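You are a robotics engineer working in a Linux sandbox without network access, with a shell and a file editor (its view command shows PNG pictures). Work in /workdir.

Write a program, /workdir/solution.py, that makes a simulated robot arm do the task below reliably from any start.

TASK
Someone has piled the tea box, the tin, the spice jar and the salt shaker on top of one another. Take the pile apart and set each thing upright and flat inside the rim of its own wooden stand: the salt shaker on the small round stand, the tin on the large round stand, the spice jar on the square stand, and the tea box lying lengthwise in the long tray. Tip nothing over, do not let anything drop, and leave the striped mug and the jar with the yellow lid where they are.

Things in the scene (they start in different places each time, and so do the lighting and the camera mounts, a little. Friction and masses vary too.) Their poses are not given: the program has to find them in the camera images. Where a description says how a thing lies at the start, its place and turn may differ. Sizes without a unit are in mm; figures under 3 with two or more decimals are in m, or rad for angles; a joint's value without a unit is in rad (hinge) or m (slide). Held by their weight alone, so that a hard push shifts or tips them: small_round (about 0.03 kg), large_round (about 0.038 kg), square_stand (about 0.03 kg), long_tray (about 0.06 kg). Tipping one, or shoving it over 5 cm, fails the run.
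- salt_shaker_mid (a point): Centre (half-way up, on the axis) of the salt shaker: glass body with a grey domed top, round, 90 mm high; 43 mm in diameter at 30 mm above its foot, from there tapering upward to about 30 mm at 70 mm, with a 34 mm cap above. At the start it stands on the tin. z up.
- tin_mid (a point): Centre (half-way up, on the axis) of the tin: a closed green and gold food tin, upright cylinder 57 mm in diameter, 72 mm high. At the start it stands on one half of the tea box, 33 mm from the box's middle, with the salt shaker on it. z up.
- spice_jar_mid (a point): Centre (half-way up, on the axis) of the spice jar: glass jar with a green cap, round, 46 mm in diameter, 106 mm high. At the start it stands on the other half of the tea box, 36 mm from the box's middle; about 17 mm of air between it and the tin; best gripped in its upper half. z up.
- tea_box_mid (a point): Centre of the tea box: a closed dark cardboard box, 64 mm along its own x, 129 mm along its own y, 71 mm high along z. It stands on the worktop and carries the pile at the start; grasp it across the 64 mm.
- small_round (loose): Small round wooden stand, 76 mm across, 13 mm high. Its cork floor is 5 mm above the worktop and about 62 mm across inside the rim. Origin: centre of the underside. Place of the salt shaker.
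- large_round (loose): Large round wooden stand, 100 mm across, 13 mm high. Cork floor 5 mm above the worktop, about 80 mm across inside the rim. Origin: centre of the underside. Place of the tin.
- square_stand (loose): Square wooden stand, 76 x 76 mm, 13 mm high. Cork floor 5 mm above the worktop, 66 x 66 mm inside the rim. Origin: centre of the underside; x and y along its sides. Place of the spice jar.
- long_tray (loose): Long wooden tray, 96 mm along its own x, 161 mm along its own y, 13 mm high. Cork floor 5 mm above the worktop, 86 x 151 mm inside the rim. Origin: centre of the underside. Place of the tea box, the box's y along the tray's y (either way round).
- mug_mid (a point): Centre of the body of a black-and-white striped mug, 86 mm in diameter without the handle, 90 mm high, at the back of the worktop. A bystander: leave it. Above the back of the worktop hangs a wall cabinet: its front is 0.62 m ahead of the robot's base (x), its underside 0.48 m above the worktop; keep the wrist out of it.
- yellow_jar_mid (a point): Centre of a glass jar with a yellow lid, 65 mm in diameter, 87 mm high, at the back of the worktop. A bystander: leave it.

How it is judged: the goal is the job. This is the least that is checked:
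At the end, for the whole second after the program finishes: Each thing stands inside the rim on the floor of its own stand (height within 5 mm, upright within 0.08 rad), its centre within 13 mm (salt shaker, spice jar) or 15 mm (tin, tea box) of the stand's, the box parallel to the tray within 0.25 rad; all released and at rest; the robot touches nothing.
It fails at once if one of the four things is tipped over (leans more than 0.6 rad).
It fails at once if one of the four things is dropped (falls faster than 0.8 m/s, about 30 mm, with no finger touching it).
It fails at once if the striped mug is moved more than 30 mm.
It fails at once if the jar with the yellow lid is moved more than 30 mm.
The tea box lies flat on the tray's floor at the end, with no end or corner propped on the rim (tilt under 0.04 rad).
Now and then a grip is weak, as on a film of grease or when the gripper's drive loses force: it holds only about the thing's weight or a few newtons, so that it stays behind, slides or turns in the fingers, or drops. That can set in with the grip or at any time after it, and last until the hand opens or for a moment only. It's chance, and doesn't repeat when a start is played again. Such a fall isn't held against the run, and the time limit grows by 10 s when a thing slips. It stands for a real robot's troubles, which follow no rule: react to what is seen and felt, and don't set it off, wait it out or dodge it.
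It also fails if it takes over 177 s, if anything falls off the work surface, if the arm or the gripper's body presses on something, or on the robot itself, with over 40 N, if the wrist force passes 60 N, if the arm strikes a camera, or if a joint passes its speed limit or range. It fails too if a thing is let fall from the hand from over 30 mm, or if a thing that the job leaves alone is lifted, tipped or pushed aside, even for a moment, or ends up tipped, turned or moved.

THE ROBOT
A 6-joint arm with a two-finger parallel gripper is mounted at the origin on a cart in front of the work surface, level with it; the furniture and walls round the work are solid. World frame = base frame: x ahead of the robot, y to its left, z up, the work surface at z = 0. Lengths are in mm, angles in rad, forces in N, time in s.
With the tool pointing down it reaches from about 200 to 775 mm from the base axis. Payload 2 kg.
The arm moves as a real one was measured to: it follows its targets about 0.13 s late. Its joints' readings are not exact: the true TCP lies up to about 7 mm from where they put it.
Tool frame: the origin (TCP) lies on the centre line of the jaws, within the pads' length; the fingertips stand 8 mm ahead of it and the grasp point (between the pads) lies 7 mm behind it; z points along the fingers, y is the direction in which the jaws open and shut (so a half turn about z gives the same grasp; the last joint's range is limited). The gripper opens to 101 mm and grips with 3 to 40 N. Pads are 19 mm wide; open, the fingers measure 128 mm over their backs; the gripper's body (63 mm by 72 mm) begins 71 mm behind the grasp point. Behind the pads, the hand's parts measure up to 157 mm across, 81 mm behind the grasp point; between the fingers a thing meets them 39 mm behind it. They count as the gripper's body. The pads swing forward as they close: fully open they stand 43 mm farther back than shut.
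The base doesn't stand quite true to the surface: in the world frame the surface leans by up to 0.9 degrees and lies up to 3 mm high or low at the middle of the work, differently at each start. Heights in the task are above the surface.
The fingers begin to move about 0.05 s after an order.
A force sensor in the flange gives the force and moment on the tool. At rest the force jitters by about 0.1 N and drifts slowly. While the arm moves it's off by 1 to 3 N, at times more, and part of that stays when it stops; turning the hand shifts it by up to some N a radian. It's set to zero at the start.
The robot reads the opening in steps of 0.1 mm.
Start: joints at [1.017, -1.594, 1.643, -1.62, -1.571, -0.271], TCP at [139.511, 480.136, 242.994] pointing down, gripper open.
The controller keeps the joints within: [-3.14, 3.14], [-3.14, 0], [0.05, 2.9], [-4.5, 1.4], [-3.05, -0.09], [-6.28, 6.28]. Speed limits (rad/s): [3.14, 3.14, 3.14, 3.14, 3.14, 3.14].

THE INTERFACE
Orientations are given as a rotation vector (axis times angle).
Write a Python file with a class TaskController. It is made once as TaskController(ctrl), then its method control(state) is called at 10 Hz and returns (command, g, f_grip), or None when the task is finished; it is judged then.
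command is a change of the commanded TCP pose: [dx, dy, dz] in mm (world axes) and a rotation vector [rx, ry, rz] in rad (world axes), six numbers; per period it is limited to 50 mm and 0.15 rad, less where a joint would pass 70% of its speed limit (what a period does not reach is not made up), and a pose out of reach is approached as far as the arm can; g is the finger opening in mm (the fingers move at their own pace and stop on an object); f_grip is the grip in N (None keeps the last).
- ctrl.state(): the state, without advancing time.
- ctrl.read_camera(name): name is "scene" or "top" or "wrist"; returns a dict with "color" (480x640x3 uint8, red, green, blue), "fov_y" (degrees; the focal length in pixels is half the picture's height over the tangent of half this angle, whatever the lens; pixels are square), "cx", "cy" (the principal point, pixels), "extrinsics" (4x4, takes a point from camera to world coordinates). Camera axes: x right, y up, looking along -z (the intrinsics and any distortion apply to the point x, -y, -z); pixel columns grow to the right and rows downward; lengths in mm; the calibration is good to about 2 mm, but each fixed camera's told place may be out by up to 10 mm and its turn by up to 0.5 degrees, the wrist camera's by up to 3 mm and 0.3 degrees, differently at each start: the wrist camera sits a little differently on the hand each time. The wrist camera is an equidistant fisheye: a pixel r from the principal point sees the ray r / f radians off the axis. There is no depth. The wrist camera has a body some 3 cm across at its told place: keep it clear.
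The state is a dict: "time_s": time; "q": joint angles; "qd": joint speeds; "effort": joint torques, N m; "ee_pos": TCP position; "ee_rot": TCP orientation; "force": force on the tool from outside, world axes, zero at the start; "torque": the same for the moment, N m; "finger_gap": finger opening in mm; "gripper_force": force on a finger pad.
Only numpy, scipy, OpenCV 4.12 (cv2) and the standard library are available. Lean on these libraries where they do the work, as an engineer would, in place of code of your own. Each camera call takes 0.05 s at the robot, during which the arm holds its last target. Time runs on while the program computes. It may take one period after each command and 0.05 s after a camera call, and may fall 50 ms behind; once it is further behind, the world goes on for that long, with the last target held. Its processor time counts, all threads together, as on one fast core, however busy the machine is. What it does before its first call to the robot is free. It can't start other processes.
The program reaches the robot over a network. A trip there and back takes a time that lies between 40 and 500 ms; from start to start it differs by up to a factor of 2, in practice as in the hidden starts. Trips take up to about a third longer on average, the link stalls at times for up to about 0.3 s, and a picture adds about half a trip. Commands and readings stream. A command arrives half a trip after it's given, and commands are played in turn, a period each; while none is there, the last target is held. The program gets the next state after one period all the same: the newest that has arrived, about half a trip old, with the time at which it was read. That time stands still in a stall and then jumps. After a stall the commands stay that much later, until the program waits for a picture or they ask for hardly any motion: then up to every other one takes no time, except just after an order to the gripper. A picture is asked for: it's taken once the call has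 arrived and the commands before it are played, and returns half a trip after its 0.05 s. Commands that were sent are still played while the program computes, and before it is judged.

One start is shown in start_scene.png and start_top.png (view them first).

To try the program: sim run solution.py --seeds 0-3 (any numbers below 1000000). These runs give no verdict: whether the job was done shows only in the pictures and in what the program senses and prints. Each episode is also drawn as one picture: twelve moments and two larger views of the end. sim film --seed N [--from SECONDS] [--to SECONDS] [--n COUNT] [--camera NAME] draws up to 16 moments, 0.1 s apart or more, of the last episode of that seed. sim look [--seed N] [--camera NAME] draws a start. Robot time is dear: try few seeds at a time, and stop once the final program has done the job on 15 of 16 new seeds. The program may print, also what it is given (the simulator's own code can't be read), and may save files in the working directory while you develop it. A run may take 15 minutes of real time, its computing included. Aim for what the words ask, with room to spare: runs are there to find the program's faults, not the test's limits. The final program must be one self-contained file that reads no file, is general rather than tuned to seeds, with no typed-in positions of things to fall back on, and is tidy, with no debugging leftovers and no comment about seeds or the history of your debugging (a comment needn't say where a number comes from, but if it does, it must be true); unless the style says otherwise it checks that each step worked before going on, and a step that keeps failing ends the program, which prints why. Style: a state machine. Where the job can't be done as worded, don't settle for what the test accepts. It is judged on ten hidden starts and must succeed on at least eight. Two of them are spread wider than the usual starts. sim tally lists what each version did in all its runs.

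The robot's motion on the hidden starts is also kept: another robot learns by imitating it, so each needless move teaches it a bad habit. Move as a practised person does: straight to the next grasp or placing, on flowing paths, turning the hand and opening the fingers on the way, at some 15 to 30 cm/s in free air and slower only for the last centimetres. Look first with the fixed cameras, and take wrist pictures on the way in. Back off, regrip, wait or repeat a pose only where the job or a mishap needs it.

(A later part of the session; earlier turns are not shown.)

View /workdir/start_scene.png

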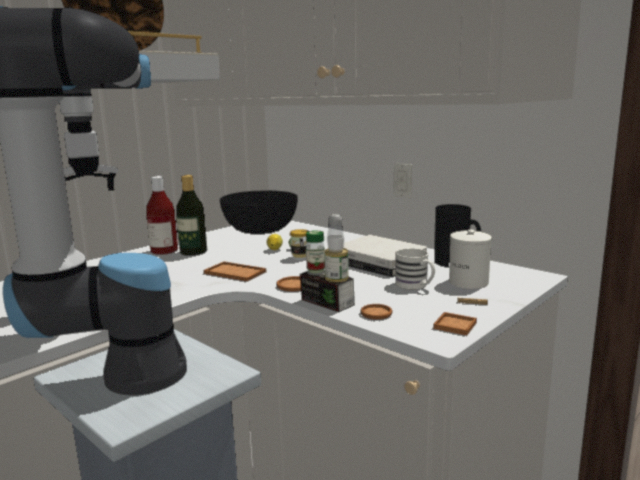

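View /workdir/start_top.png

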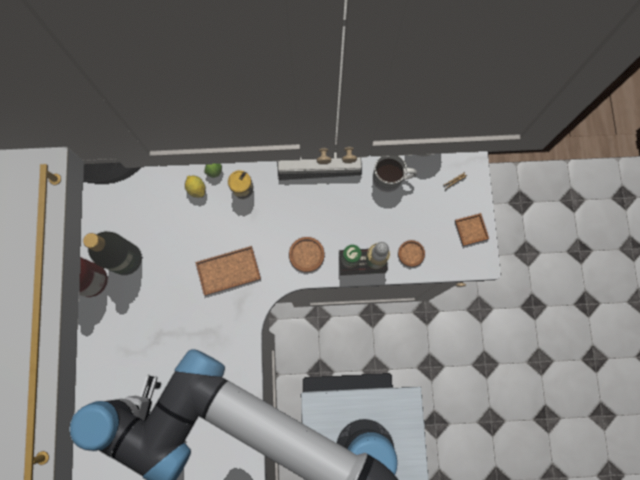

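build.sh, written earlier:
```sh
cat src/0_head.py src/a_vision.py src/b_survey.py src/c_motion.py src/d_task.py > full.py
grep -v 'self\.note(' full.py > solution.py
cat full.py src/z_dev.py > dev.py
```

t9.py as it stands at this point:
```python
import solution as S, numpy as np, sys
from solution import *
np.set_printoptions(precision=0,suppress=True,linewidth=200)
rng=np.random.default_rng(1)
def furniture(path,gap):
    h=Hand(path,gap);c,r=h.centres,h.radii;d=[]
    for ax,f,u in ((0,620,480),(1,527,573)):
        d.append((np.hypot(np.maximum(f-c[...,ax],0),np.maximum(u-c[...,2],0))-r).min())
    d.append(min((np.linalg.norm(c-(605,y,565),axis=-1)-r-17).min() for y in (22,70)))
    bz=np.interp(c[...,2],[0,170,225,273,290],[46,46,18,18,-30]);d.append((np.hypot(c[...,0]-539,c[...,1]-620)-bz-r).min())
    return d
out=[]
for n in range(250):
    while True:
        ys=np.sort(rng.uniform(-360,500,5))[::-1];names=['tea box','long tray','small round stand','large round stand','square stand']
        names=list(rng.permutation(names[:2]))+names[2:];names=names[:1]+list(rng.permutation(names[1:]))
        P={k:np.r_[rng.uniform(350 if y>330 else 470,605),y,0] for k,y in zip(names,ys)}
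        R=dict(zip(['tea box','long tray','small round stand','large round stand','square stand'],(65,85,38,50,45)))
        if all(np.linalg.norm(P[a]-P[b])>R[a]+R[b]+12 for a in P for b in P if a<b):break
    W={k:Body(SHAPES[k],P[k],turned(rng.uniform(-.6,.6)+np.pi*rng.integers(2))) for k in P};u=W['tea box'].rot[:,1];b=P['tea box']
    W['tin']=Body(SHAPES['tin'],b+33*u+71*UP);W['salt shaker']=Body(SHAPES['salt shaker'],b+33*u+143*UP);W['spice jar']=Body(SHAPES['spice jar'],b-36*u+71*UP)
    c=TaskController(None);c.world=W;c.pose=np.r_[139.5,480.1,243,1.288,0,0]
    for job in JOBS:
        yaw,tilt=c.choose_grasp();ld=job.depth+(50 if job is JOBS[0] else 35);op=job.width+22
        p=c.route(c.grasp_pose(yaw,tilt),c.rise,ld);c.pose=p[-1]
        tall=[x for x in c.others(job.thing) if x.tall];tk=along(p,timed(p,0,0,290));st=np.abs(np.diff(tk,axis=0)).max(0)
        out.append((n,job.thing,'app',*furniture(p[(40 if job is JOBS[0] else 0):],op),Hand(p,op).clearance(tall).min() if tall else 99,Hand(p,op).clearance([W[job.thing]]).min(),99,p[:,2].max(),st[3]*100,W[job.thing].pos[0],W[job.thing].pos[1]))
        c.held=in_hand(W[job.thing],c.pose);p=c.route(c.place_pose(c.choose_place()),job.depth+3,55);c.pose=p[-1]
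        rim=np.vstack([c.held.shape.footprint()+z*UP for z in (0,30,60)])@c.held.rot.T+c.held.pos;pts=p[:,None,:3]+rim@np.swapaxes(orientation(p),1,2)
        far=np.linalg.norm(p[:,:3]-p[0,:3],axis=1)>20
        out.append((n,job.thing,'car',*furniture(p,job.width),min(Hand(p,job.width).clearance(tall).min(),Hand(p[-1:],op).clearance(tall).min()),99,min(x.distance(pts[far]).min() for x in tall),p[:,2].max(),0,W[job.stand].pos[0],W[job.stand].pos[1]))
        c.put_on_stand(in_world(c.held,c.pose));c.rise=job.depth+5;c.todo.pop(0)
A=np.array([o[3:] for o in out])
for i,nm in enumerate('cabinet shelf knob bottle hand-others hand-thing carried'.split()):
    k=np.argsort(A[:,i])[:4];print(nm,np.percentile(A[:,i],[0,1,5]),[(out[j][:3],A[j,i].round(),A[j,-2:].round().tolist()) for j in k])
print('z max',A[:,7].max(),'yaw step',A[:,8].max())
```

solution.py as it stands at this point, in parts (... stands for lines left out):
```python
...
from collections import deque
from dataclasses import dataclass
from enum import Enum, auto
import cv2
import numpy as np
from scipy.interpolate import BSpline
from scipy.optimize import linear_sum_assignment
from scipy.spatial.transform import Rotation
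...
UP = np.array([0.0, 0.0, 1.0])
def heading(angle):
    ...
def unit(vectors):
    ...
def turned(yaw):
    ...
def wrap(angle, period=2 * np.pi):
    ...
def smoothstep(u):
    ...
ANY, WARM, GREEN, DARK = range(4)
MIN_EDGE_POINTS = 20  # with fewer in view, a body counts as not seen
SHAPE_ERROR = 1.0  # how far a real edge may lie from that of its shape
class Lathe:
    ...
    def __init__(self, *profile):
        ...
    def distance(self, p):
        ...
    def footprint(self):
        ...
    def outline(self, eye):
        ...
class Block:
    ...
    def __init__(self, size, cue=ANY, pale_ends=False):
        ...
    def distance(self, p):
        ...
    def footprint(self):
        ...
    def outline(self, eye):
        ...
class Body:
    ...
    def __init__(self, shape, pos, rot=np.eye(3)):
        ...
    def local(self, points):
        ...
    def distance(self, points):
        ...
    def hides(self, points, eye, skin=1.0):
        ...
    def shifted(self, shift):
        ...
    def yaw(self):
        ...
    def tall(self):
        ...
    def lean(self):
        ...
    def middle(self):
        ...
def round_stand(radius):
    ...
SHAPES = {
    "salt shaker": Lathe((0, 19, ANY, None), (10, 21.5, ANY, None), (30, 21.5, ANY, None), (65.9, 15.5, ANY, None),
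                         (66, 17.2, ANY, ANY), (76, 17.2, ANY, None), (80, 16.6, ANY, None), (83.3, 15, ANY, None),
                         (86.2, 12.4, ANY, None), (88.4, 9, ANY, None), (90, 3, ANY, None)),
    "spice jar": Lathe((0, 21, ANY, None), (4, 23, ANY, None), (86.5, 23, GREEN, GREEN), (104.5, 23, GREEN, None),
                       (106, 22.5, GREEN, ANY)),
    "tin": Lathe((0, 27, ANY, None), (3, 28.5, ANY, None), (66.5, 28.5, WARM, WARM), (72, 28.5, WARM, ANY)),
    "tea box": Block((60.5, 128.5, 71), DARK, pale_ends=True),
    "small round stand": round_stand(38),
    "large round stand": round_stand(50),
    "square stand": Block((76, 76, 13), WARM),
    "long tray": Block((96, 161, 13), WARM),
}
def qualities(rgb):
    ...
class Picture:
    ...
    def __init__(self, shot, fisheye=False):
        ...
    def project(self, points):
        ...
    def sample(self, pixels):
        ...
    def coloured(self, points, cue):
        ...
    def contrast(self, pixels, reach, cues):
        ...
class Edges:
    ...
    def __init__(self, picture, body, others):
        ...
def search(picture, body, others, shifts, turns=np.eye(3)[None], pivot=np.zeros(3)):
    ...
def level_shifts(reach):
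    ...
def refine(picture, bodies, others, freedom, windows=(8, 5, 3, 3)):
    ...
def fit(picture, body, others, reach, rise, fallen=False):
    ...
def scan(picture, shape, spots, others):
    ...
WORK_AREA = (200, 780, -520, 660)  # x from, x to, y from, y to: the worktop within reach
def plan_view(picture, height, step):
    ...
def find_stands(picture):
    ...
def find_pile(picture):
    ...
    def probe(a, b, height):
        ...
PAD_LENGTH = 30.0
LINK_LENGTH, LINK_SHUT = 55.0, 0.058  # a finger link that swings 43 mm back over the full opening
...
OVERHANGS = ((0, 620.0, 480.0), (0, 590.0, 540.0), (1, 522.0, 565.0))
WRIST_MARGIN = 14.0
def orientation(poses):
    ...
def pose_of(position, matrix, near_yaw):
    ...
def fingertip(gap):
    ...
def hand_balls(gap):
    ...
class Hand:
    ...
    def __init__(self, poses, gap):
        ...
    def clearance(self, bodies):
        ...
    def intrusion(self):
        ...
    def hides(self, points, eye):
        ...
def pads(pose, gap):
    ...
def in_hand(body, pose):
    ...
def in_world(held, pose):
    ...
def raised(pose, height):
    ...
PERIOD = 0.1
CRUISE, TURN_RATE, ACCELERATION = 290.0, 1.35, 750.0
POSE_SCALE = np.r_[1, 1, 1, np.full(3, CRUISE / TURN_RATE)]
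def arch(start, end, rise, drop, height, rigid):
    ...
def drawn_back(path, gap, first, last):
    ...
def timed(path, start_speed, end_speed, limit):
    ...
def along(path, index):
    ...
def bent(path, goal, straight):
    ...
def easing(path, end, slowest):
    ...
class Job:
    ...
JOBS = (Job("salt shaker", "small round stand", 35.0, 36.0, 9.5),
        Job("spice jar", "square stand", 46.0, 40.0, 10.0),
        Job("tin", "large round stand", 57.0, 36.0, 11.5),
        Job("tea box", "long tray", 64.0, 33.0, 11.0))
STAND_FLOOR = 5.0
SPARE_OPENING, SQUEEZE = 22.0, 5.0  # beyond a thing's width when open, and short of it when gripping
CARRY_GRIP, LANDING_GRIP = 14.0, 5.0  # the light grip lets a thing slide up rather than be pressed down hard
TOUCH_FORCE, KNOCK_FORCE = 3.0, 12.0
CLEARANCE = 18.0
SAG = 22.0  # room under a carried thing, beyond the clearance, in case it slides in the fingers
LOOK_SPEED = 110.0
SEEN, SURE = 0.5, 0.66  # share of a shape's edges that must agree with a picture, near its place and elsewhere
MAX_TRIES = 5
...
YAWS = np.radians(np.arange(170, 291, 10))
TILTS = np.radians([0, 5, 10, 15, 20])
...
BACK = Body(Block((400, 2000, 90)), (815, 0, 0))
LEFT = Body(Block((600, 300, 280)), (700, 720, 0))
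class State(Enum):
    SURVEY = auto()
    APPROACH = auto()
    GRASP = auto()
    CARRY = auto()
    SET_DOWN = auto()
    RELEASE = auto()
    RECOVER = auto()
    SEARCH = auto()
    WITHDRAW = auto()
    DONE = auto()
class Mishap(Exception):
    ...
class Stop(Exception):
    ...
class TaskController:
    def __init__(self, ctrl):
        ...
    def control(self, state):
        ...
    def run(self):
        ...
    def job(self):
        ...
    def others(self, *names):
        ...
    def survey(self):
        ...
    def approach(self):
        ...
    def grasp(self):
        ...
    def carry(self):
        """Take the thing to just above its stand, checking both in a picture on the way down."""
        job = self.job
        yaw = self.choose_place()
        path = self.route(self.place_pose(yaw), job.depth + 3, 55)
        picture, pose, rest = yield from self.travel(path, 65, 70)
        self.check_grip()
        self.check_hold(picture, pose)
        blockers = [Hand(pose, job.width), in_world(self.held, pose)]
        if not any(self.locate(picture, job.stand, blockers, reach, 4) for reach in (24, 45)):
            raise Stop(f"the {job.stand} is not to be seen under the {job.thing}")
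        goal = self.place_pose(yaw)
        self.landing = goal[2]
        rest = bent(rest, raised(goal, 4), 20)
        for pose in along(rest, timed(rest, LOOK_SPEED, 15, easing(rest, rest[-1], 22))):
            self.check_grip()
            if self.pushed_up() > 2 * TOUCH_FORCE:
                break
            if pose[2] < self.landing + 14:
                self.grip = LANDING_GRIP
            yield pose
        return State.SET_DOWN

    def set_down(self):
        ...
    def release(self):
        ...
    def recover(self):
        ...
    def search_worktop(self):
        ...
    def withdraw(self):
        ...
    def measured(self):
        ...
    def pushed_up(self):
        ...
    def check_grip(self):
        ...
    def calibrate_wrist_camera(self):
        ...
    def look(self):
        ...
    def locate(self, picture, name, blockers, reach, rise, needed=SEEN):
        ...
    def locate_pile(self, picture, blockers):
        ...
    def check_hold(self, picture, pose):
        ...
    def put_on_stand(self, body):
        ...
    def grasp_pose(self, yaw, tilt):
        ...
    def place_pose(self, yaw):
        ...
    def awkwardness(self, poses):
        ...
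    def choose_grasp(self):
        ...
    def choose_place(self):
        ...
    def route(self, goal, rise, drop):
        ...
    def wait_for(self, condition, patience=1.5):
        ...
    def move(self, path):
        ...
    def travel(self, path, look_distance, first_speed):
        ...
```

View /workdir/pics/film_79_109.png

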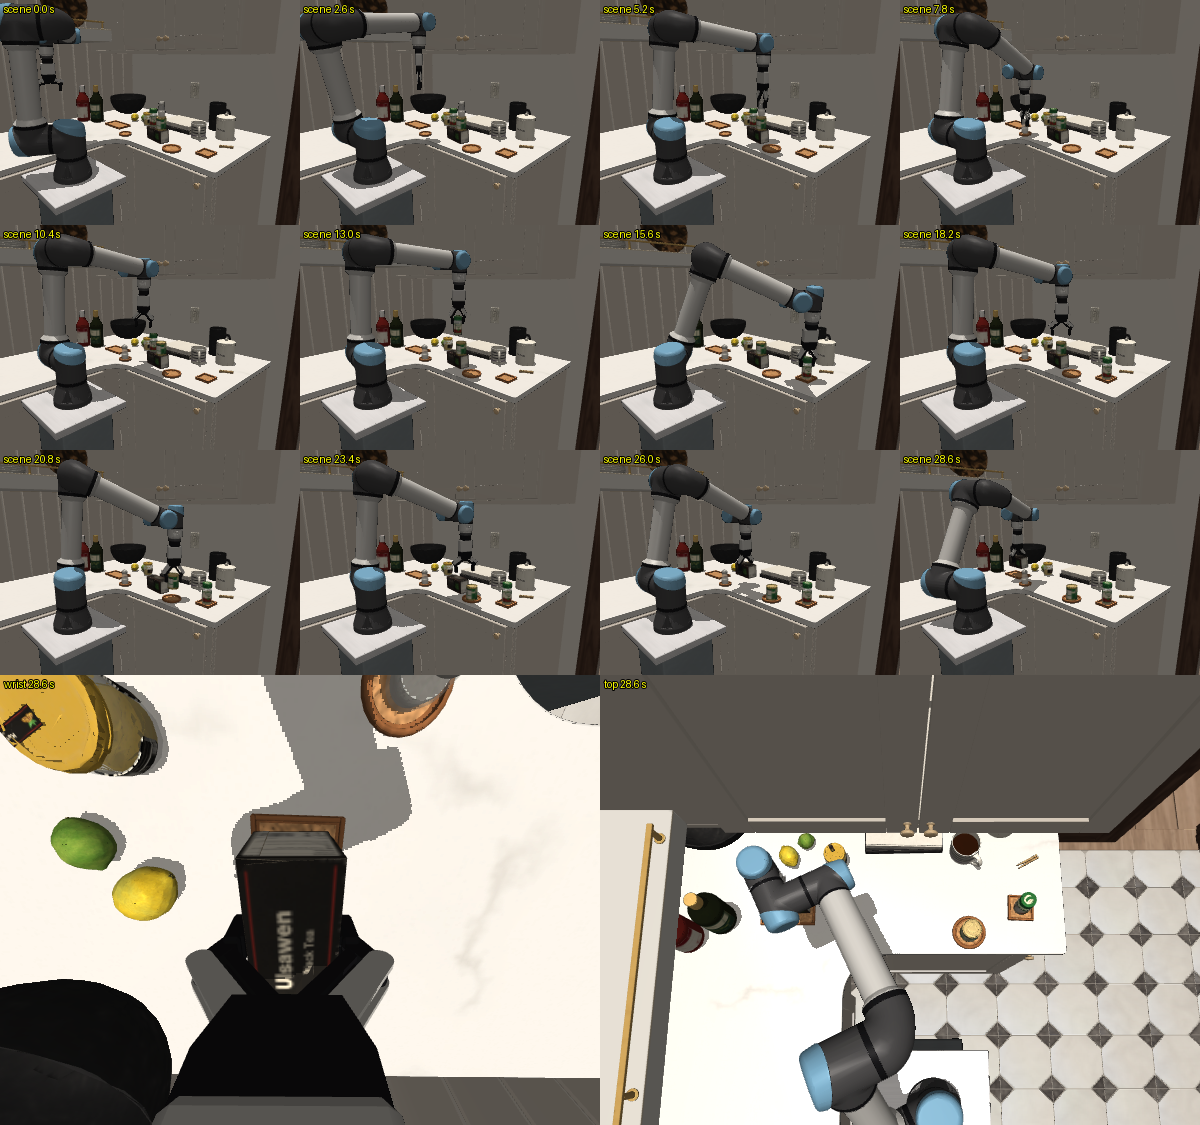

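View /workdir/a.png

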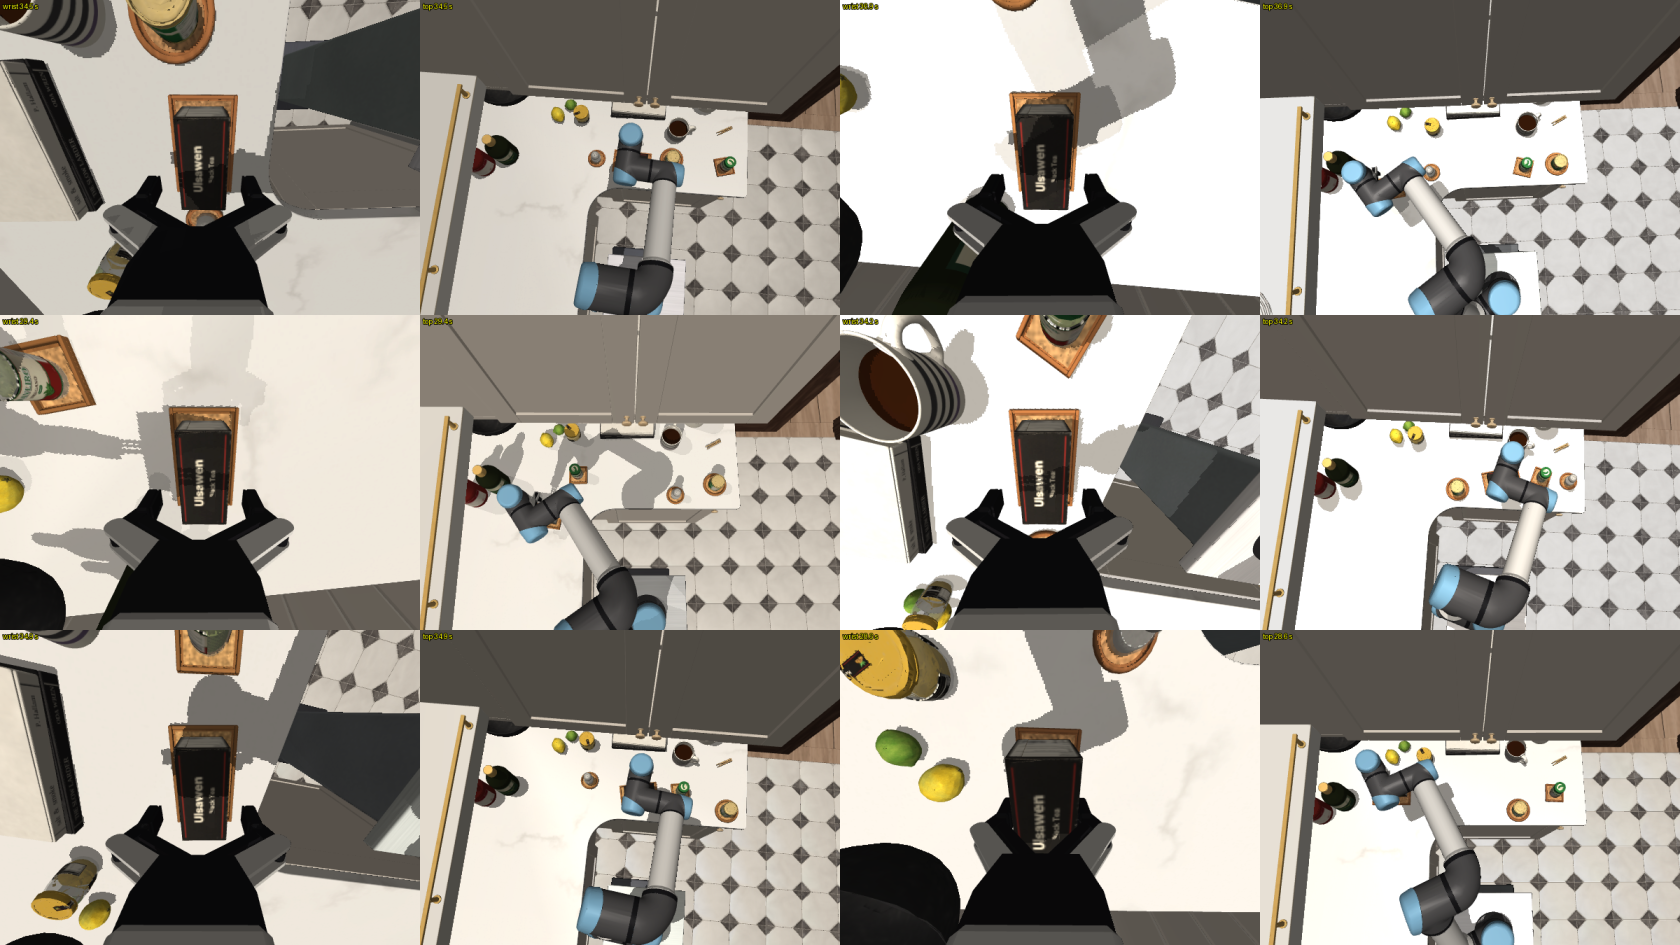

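```bash
cd /workdir && sim run dev.py --seeds 109 | grep -v -e gap -e drawn; cat show.py sh2.py lg.py
```

```text
seed 109: ran (28.56 s)
  peaks (forces smoothed over 0.04 s; joint_speed as a share of its limit): {'wrist_N': 15.31, 'joint_speed': 0.43}
  printed:
    log 202f6f
    0.0 eye [-2.3 -2.6  0.8] 0.69
    0.0 grasp salt shaker [170.   0.]
    0.0 route -9.43 305.0 [ 0.  14.1]
    3.7 locate spice jar [553.5  76.1  72.5] moved [11.5 14.1  1.5] 0.0 0.89
    3.7 locate tin [541.    7.3  72.6] moved [-1.7 -0.7  0.1] 0.0 0.85
    3.7 locate tea box [552.2  39.7   1.4] moved [ 4.3 -0.8 -0. ] 168.75 0.89
    3.7 locate salt shaker [544.5   7.7 144.6] moved [ 3.5  0.4 -0. ] 0.0 0.88
    4.8 route -3.0 282.94 [10.5  0. ]
    7.0 held same 0.88
    7.0 locate small round stand [476.  240.4  -1.2] moved [-3.   3.8 -2.7] 90.0 1.0
    8.4 touch -0.63 -4.6 11.03
    8.9 locate small round stand [476.2 239.5  -1.2] moved [ 0.2 -0.9  0.1] 90.0 0.97
    8.9 locate salt shaker [476.4 240.4   4.2] moved [ 0.1 -0.   0.5] 0.0 0.86
    The salt shaker stands on the small round stand, 1 mm off its middle.
    8.9 grasp spice jar [230.   5.]
    8.9 route -6.22 230.78 [0.4 0. ]
    10.8 locate spice jar [549.9  77.3  72.8] moved [-3.6  1.1  0.3] 0.0 0.84
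    12.1 route -3.0 276.5 [0. 0.]
    14.7 held same 0.89
    14.7 locate square stand [ 564.7 -271.5    5.9] moved [-8.   4.4  4.4] 85.88 0.98
    15.8 touch 1.52 -1.3 11.78
    16.2 locate square stand [ 565.  -271.3    6.2] moved [0.3 0.2 0.4] 85.61 0.91
    16.2 locate spice jar [ 566.  -269.7   12.6] moved [0.9 2.  1.7] 0.0 0.82
    The spice jar stands on the square stand, 2 mm off its middle.
    16.2 grasp tin [230.   0.]
    16.2 route -6.43 195.17 [0. 0.]
    18.1 locate tin [541.2   8.1  72.7] moved [0.1 0.8 0.1] 0.0 0.89
    19.1 route -0.04 159.71 [0. 0.]
    20.6 held same 0.84
    20.6 locate large round stand [ 489.4 -113.4    3.1] moved [-7.1  2.5  1.6] 90.0 1.0
    21.8 touch -0.1 -2.0 5.93
    22.3 locate large round stand [ 490.2 -113.9    3.4] moved [ 0.8 -0.5  0.4] 90.0 0.98
    22.3 locate tin [ 489.5 -113.6    8.9] moved [ 0.1 -0.3  0.8] 0.0 0.82
    The tin stands on the large round stand, 1 mm off its middle.
    22.3 grasp tea box [258.8   0. ]
    22.3 route -3.0 122.48 [0. 0.]
    23.9 locate tea box [547.1  41.1   2.5] moved [-5.1  1.4  1.1] 168.78 0.87
    24.9 route -3.0 114.31 [0. 0.]
    27.1 held same 0.54
    27.1 held moved [-0.6 -1.2  1.9] 3.25 0.76
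    27.1 locate long tray [564.  422.9   1.5] moved [0. 0. 0.] 180.0 0.0
    27.1 locate long tray [564.  422.9   1.5] moved [0. 0. 0.] 180.0 0.0
    Stopped: the long tray is not to be seen under the tea box.
    cpu [ 55.8  61.2  66.8  78.8 105.  132.3]
1 run
import sys,lg
exec(open('solution.py').read())
np.set_printoptions(precision=1,suppress=True,linewidth=200)
def context(h):
    """yield (picture, pose, record, next record) for the wrist pictures"""
    T,P=lg.load(h);W=[p for p in P if p[1]=='wrist'];st=W[0][7]
    p0=pose_of(st['ee_pos'],Rotation.from_rotvec(st['ee_rot']).as_matrix(),0);pic=Picture(W[0][3],True)
    mount=in_hand(Body(None,pic.eye,pic.axes),p0);out=[]
    for i,r in enumerate(W[1:],1):
        pic=Picture(r[3],True);rot=pic.axes@mount.rot.T;pose=pose_of(pic.eye-rot@mount.pos,rot,4);pic.eye=pic.eye+rot@r[8]
        out.append((pic,pose,r,W[min(i+1,len(W)-1)]))
    return out
def overlay(pic,bodies,blockers,title,k=2,crop=(150,30,450,370)):
    im=cv2.resize((255*np.clip(pic.rgb[...,::-1]*.85,0,1)**.7).astype(np.uint8),None,fx=k,fy=k,interpolation=2)
    for b in bodies:
        for p in Edges(pic,b,blockers+[o for o in bodies if o is not b]).pixels: cv2.circle(im,tuple(((p+.5)*k-.5).round().astype(int)),1,(255,0,255),-1)
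    x0,y0,x1,y1=[int(k*c) for c in crop];im=im[y0:y1,x0:x1].copy();cv2.putText(im,title,(5,20),0,.6,(0,0,255),2);return im
def sheet(ims,cols,out='a.png'):
    while len(ims)%cols:ims.append(0*ims[0])
    cv2.imwrite(out,np.vstack([np.hstack(ims[i:i+cols]) for i in range(0,len(ims),cols)]))
def standard(h,idx,**kw):
    C=context(h);ims=[]
    for i in idx:
        pic,pose,r,nx=C[i];thing=r[6];job=[j for j in JOBS if j.thing==thing][0];W={k:Body(SHAPES[k],*v) for k,v in nx[4].items()}
        if r[2]=='CARRY': B=[in_world(Body(SHAPES[thing],*(nx[5] or r[5])),pose),W[job.stand]];g=job.width
        else: B=[W[thing]]+([W[job.stand]] if r[2]=='RELEASE' else []);g=job.width+22
        ims.append(overlay(pic,B,[Hand(pose,g)],f"{h} {i} {r[2]} {r[7]['time_s']:.1f}",**kw))
    return ims
if __name__=='__main__':
    sheet(sum([standard(a.split(':')[0],eval(a.split(':')[1]+',')) for a in sys.argv[1:]],[]),3)
from show import *
ims=[]
for a in sys.argv[1:]:
    h,ts=a.split(':');C=context(h)
    for t in eval(ts+','):
        i=int(np.argmin([abs(c[2][7]['time_s']-t) for c in C]));pic,pose,r,nx=C[i];thing=r[6];job=[j for j in JOBS if j.thing==thing][0]
        B=[Body(SHAPES[thing],*nx[4][thing])] if thing in nx[4] and r[2]!='CARRY' else []
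        if r[2]=='CARRY':B=[in_world(Body(SHAPES[thing],*(nx[5] or r[5])),pose)]
        ims.append(overlay(pic,B,[Hand(pose,job.width+22*(r[2]!='CARRY'))],f"{h} {i} {r[2]} {r[7]['time_s']:.1f}",1.5,(110,0,510,400)))
sheet(ims,3)
import pickle,numpy as np,sys
def load(h):
    f=open(f'/workdir/data/r_{h}.pkl','rb');R=[]
    while True:
        try:R.append(pickle.load(f))
        except Exception:break
    return [r for r in R if r[0]=='tick'],[r for r in R if r[0]=='pic']
if __name__=='__main__':
    np.set_printoptions(precision=1,suppress=True,linewidth=200,floatmode='fixed')
    T,P=load(sys.argv[1])
    for _,st,p,g,ph,f in T:
        if float(sys.argv[2])<=st['time_s']<=float(sys.argv[3]):print(f"{st['time_s']:.2f}",ph[:6],p[:3],st['ee_pos'],'F',st['force'],'M',(st['torque']*10),'g',g,round(st['finger_gap'],1),f,round(st['gripper_force'],1))
```

```bash
cd /workdir && cat > t12.py <<'EOF'
from show import *
import glob,os
H=[os.path.basename(f)[2:8] for f in sorted(glob.glob('data/r_*.pkl'),key=os.path.getmtime)]
ims=[]
for h in H:
    try:C=context(h)
    except Exception as e: continue
    for i,(pic,pose,r,nx) in enumerate(C):
        if r[2]=='CARRY':
            thing=r[6];job=[j for j in JOBS if j.thing==thing][0]
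            W={k:Body(SHAPES[k],*v) for k,v in r[4].items()}
            held=in_world(Body(SHAPES[thing],*r[5]),pose);bl=[Hand(pose,job.width),held]+[b for k,b in W.items() if b.tall and k!=thing]
            n=len(Edges(pic,W[job.stand],bl).points);b,a=fit(pic,W[job.stand],bl,24,4)
            if thing=='tea box' or n<45: print(h,thing,'n',n,len(Edges(pic,b,bl).points),'a',round(a,2),'held-stand',held.pos-W[job.stand].pos,'moved',b.pos-W[job.stand].pos)
            if thing=='tea box':ims.append(overlay(pic,[b],bl,h,1,(170,30,450,330)))
sheet(ims,6)
EOF
python3 t12.py
```

View /workdir/a.png

```text
756bac tea box n 40 51 a 0.73 held-stand [ 12.1 -37.9 121.9] moved [-3.6  1.4 -0.1]
5e02f9 tea box n 56 57 a 0.79 held-stand [ -3.8  34.5 125.8] moved [-6.5  2.6  2.3]
0fd01b tea box n 33 32 a 0.94 held-stand [  1.3 -12.6  93.5] moved [-2.3  6.  -0.3]
742356 tea box n 43 46 a 0.98 held-stand [ 0.   6.8 96.5] moved [-8.1  0.3  1.8]
074304 tea box n 36 32 a 1.0 held-stand [ 2.3 -9.2 95.6] moved [ 4.4  5.5 -0.9]
91d4b3 tea box n 35 35 a 1.0 held-stand [ 0.6 -7.5 87.6] moved [-2.2  4.5 -0.5]
23cd1e tea box n 43 43 a 1.0 held-stand [ 0.9  5.3 88.7] moved [ 3.2 -0.4 -0.6]
9bc88f tea box n 44 45 a 0.98 held-stand [-4.  10.8 86.9] moved [-1.8 -0.8  0.8]
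4b444d tea box n 51 51 a 0.96 held-stand [-11.3  27.2  73.2] moved [1.4 0.5 2.1]
236c2a tea box n 44 45 a 0.93 held-stand [ 0.5  7.2 88.2] moved [-3.4  0.5 -0.1]
173bf4 tea box n 37 43 a 1.0 held-stand [ 2.1 -7.5 87.9] moved [-3.3  2.5  1.7]
06feb7 tea box n 44 44 a 1.0 held-stand [-0.3  8.  87.5] moved [ 0.2  0.3 -0.7]
523bf8 tea box n 40 41 a 0.95 held-stand [ 0.4  2.9 89. ] moved [-2.3  1.1  4. ]
b97ec6 tea box n 44 44 a 1.0 held-stand [-2.1  7.6 87.9] moved [-6.   1.5  2.8]
93ce3a tea box n 44 49 a 0.96 held-stand [-0.7 10.9 86. ] moved [-5.2 -2.5  1.5]
502652 tea box n 41 43 a 0.98 held-stand [-1.1  4.2 89.1] moved [-4.7 -0.3  1.4]
374b97 tea box n 39 41 a 0.83 held-stand [-4.   3.2 90. ] moved [-7.9  3.  -0.3]
112ef3 tea box n 42 44 a 0.95 held-stand [-2.7  6.1 87.9] moved [-1.8 -3.3  4. ]
202f6f tea box n 17 17 a 0.0 held-stand [ -1.1 -27.9  74.6] moved [0. 0. 0.]
```

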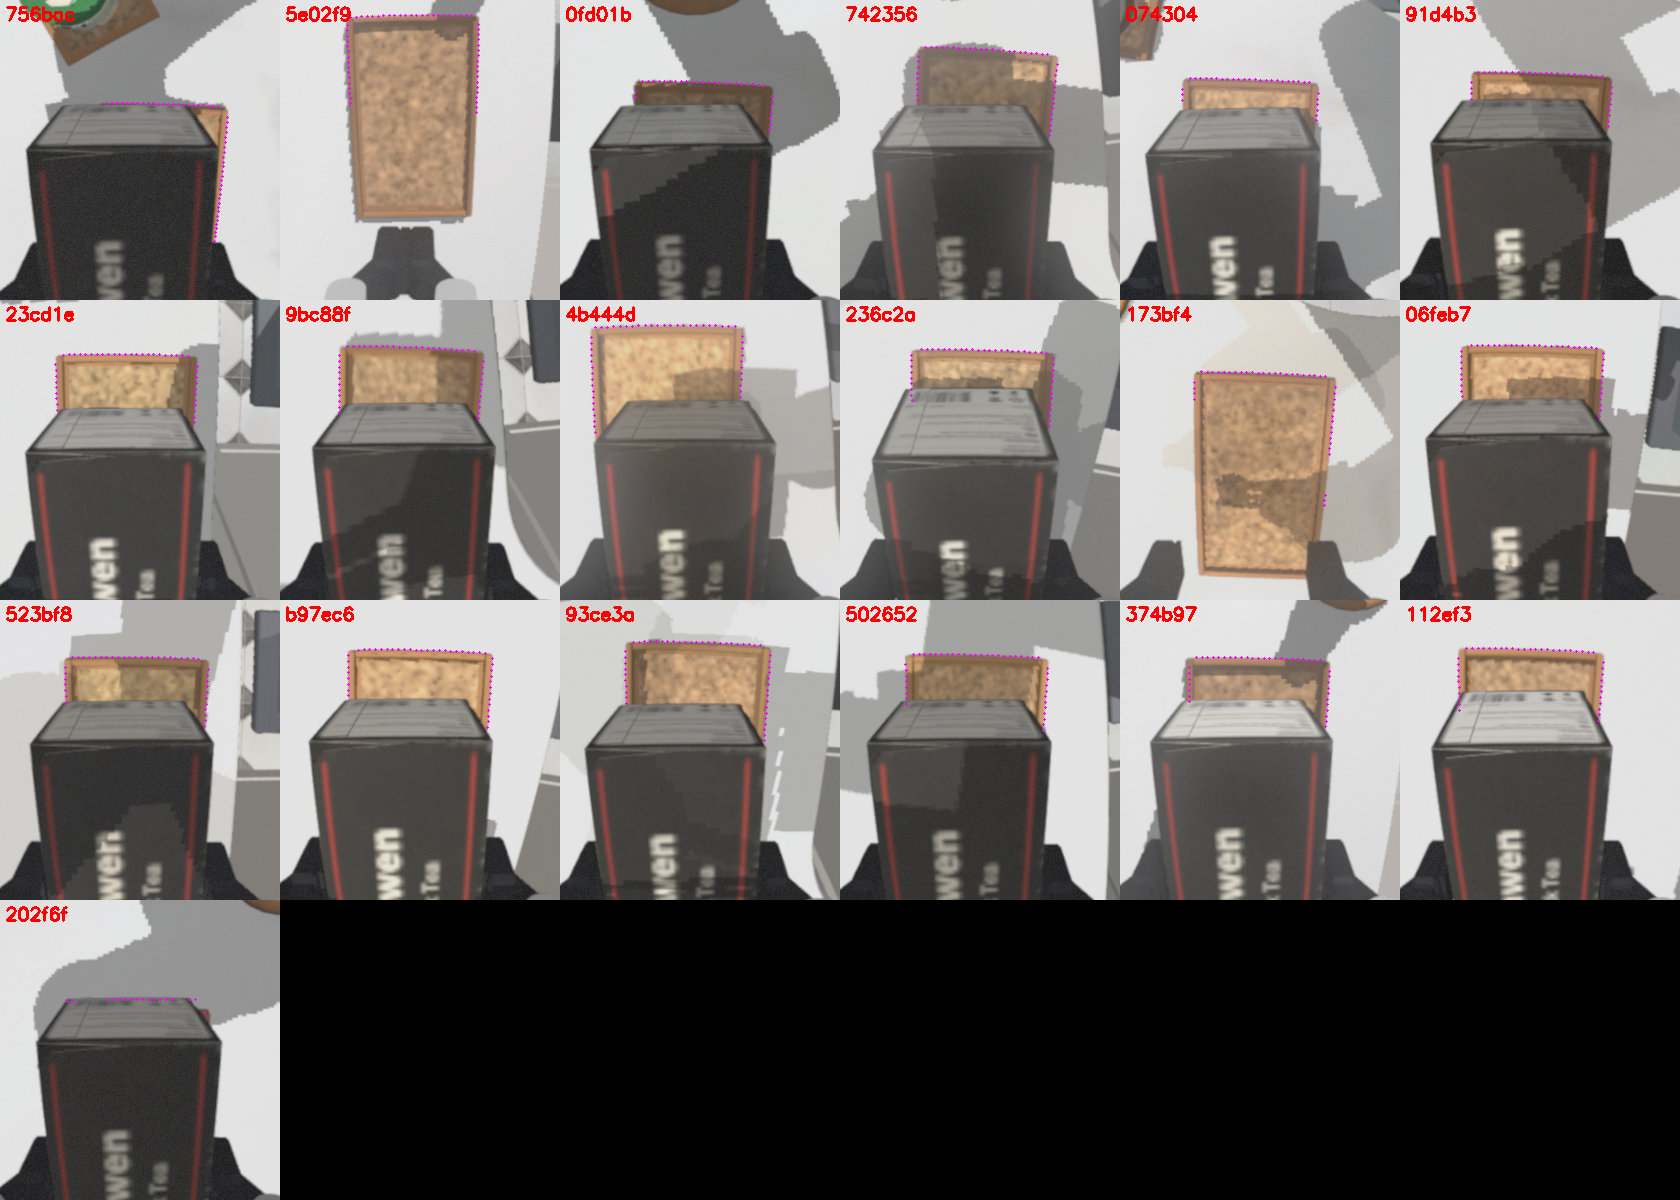

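```bash
cd /workdir && cat > t13.py <<'EOF'
import re
src=open('t9.py').read()
src=src[:src.index('A=np.array')].replace('range(250)','range(120)')
src=src.replace("p=c.route(c.place_pose(c.choose_place()),job.depth+3,55);c.pose=p[-1]","g=c.place_pose(c.choose_place());PP={d:c.route(g,job.depth+3,d) for d in (55,62,70)};p=PP[55];c.pose=p[-1];ev(job,PP)")
R_={}
def ev(job,PP):
    import numpy as np
    from solution import heading
    if job.thing!='tea box':return
    for d,p in PP.items():
        for look in (65,58,52):
            rem=np.linalg.norm(p[:,:3]-p[-1,:3],axis=1);v=np.flatnonzero(rem>=min(look,rem.max()))[-1]+1
            s=np.r_[0,np.cumsum(np.linalg.norm(np.diff(p[:,:3],axis=0),axis=1))];k=np.searchsorted(s,s[v]-22)
            o=p[k,:3]-p[-1,:3];R_.setdefault((d,look),[]).append((16+.176*o[2]-o@heading(p[-1,3]),p[v,2]-p[-1,2],p[:,2].max()))
exec(src)
for k,v in R_.items():v=np.array(v);print(k,'visible',np.percentile(v[:,0],[0,5,25,50]),'height',np.percentile(v[:,1],[0,50]),'top',v[:,2].mean().round())
EOF
python3 t13.py
```

```text
(55, 65) visible [-0.  1. 25. 29.] height [57. 64.] top 161.0
(55, 58) visible [ 9.  9. 25. 29.] height [51. 57.] top 161.0
(55, 52) visible [14. 15. 26. 28.] height [47. 51.] top 161.0
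(62, 65) visible [ 8. 10. 26. 30.] height [57. 64.] top 163.0
(62, 58) visible [14. 16. 27. 29.] height [52. 57.] top 163.0
(62, 52) visible [15. 20. 27. 29.] height [48. 51.] top 163.0
(70, 65) visible [15. 18. 27. 30.] height [57. 64.] top 166.0
(70, 58) visible [16. 22. 28. 30.] height [52. 58.] top 166.0
(70, 52) visible [15. 25. 28. 29.] height [48. 51.] top 166.0
```

```bash
cd /workdir && python3 - <<'EOF'
p='src/d_task.py'; s=open(p).read()
old=s[s.index("        path = self.route(self.place_pose(yaw), job.depth + 3, 55)"):s.index("        for pose in along(rest, timed(rest, LOOK_SPEED, 15")]
new='''        path = self.route(self.place_pose(yaw), job.depth + 3, 70)
        picture, pose, rest = yield from self.travel(path, 58, 70)
        self.check_grip()
        self.check_hold(picture, pose)
        for attempt in range(3):
            if attempt:  # the thing hides less of its stand if the hand draws away from the camera's side
                aside = self.pose - np.r_[8 * heading(self.pose[3]), 0, 0, 0]
                yield from self.move(np.linspace(self.pose, aside, 10))
                picture, pose = self.look()
            if self.locate(picture, job.stand, [Hand(pose, job.width), in_world(self.held, pose)], 24 + 10 * attempt, 4):
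                break
        else:
            raise Stop(f"the {job.stand} is not to be seen under the {job.thing}")
        goal = self.place_pose(yaw)
        self.landing = goal[2]
        rest = bent(rest + self.pose - rest[0], raised(goal, 4), 20)
'''
new=new.replace('''            if self.locate(picture, job.stand, [Hand(pose, job.width), in_world(self.held, pose)], 24 + 10 * attempt, 4):
''','''            blockers = [Hand(pose, job.width), in_world(self.held, pose)]
            if self.locate(picture, job.stand, blockers, 24 + 10 * attempt, 4):
''')
s=s.replace(old,new)
open(p,'w').write(s)
EOF
sh build.sh; awk 'length>120{print FILENAME": "FNR}' solution.py; python3 -m pyflakes solution.py
cat > t14.py <<'EOF'
from show import *
import glob,os
H=[os.path.basename(f)[2:8] for f in sorted(glob.glob('data/r_*.pkl'),key=os.path.getmtime)]
S={}
for h in H[5:]:
    try:C=context(h)
    except Exception as e: continue
    for i,(pic,pose,r,nx) in enumerate(C):
        thing=r[6];job=[j for j in JOBS if j.thing==thing][0]
        W={k:Body(SHAPES[k],*v) for k,v in r[4].items()}
        if thing not in W:continue
        oth=[b for k,b in W.items() if b.tall and k!=thing]
        if r[2]=='RELEASE':
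            b,a=fit(pic,W[thing],oth+[Hand(pose,job.width+22)],13,1);S.setdefault(('rel',thing),[]).append((round(a,2),h))
        if r[2]=='APPROACH' and i>0:
            b,a=fit(pic,W[thing],oth+[Hand(pose,job.width+22)],14,1);S.setdefault(('app',thing),[]).append((round(a,2),h))
        if r[2]=='CARRY':
            b,a=fit(pic,W[job.stand],oth+[Hand(pose,job.width),in_world(Body(SHAPES[thing],*r[5]),pose)],24,4);S.setdefault(('car',thing),[]).append((round(a,2),h))
for k,v in sorted(S.items()):print(k,len(v),[(float(a),h) for a,h in sorted(v)[:6]],np.median([a for a,_ in v]))
EOF
python3 t14.py
```

```text
('app', 'salt shaker') 3 [(0.79, '826111'), (0.8, '112ef3'), (0.81, '173bf4')] 0.8
('app', 'spice jar') 22 [(0.72, '112ef3'), (0.76, '502652'), (0.79, '321ede'), (0.79, '826111'), (0.79, '826111'), (0.8, '374b97')] 0.83
('app', 'tea box') 20 [(0.13, '173bf4'), (0.14, '173bf4'), (0.14, '173bf4'), (0.59, '06feb7'), (0.81, '523bf8'), (0.83, '173bf4')] 0.885
('app', 'tin') 20 [(0.15, '826111'), (0.43, '826111'), (0.69, '826111'), (0.72, '826111'), (0.78, '9bc88f'), (0.79, '173bf4')] 0.81
('car', 'salt shaker') 21 [(0.75, '0a0a9a'), (0.86, '112ef3'), (0.91, '173bf4'), (0.91, '826111'), (0.93, '374b97'), (0.96, '4b444d')] 1.0
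('car', 'spice jar') 19 [(0.87, '173bf4'), (0.93, '321ede'), (0.97, '112ef3'), (0.98, '202f6f'), (0.98, '236c2a'), (0.98, '91d4b3')] 1.0
('car', 'tea box') 14 [(0.0, '202f6f'), (0.83, '374b97'), (0.93, '236c2a'), (0.95, '112ef3'), (0.95, '523bf8'), (0.96, '4b444d')] 0.97
('car', 'tin') 18 [(0.92, '06feb7'), (0.94, '374b97'), (0.97, '173bf4'), (0.98, '826111'), (0.98, '9bc88f'), (0.98, 'b97ec6')] 0.995
('rel', 'salt shaker') 19 [(0.71, '502652'), (0.78, '23cd1e'), (0.79, '523bf8'), (0.79, '6bf8ae'), (0.8, '4b444d'), (0.8, '93ce3a')] 0.84
('rel', 'spice jar') 17 [(0.64, '502652'), (0.77, 'b97ec6'), (0.8, '826111'), (0.81, '173bf4'), (0.82, '202f6f'), (0.82, 'bdd59e')] 0.84
('rel', 'tea box') 12 [(0.54, '374b97'), (0.57, '112ef3'), (0.65, '502652'), (0.67, '9bc88f'), (0.68, '93ce3a'), (0.76, '236c2a')] 0.765
('rel', 'tin') 15 [(0.67, '173bf4'), (0.72, '523bf8'), (0.72, '9bc88f'), (0.74, '374b97'), (0.81, '06feb7'), (0.81, '112ef3')] 0.82
```

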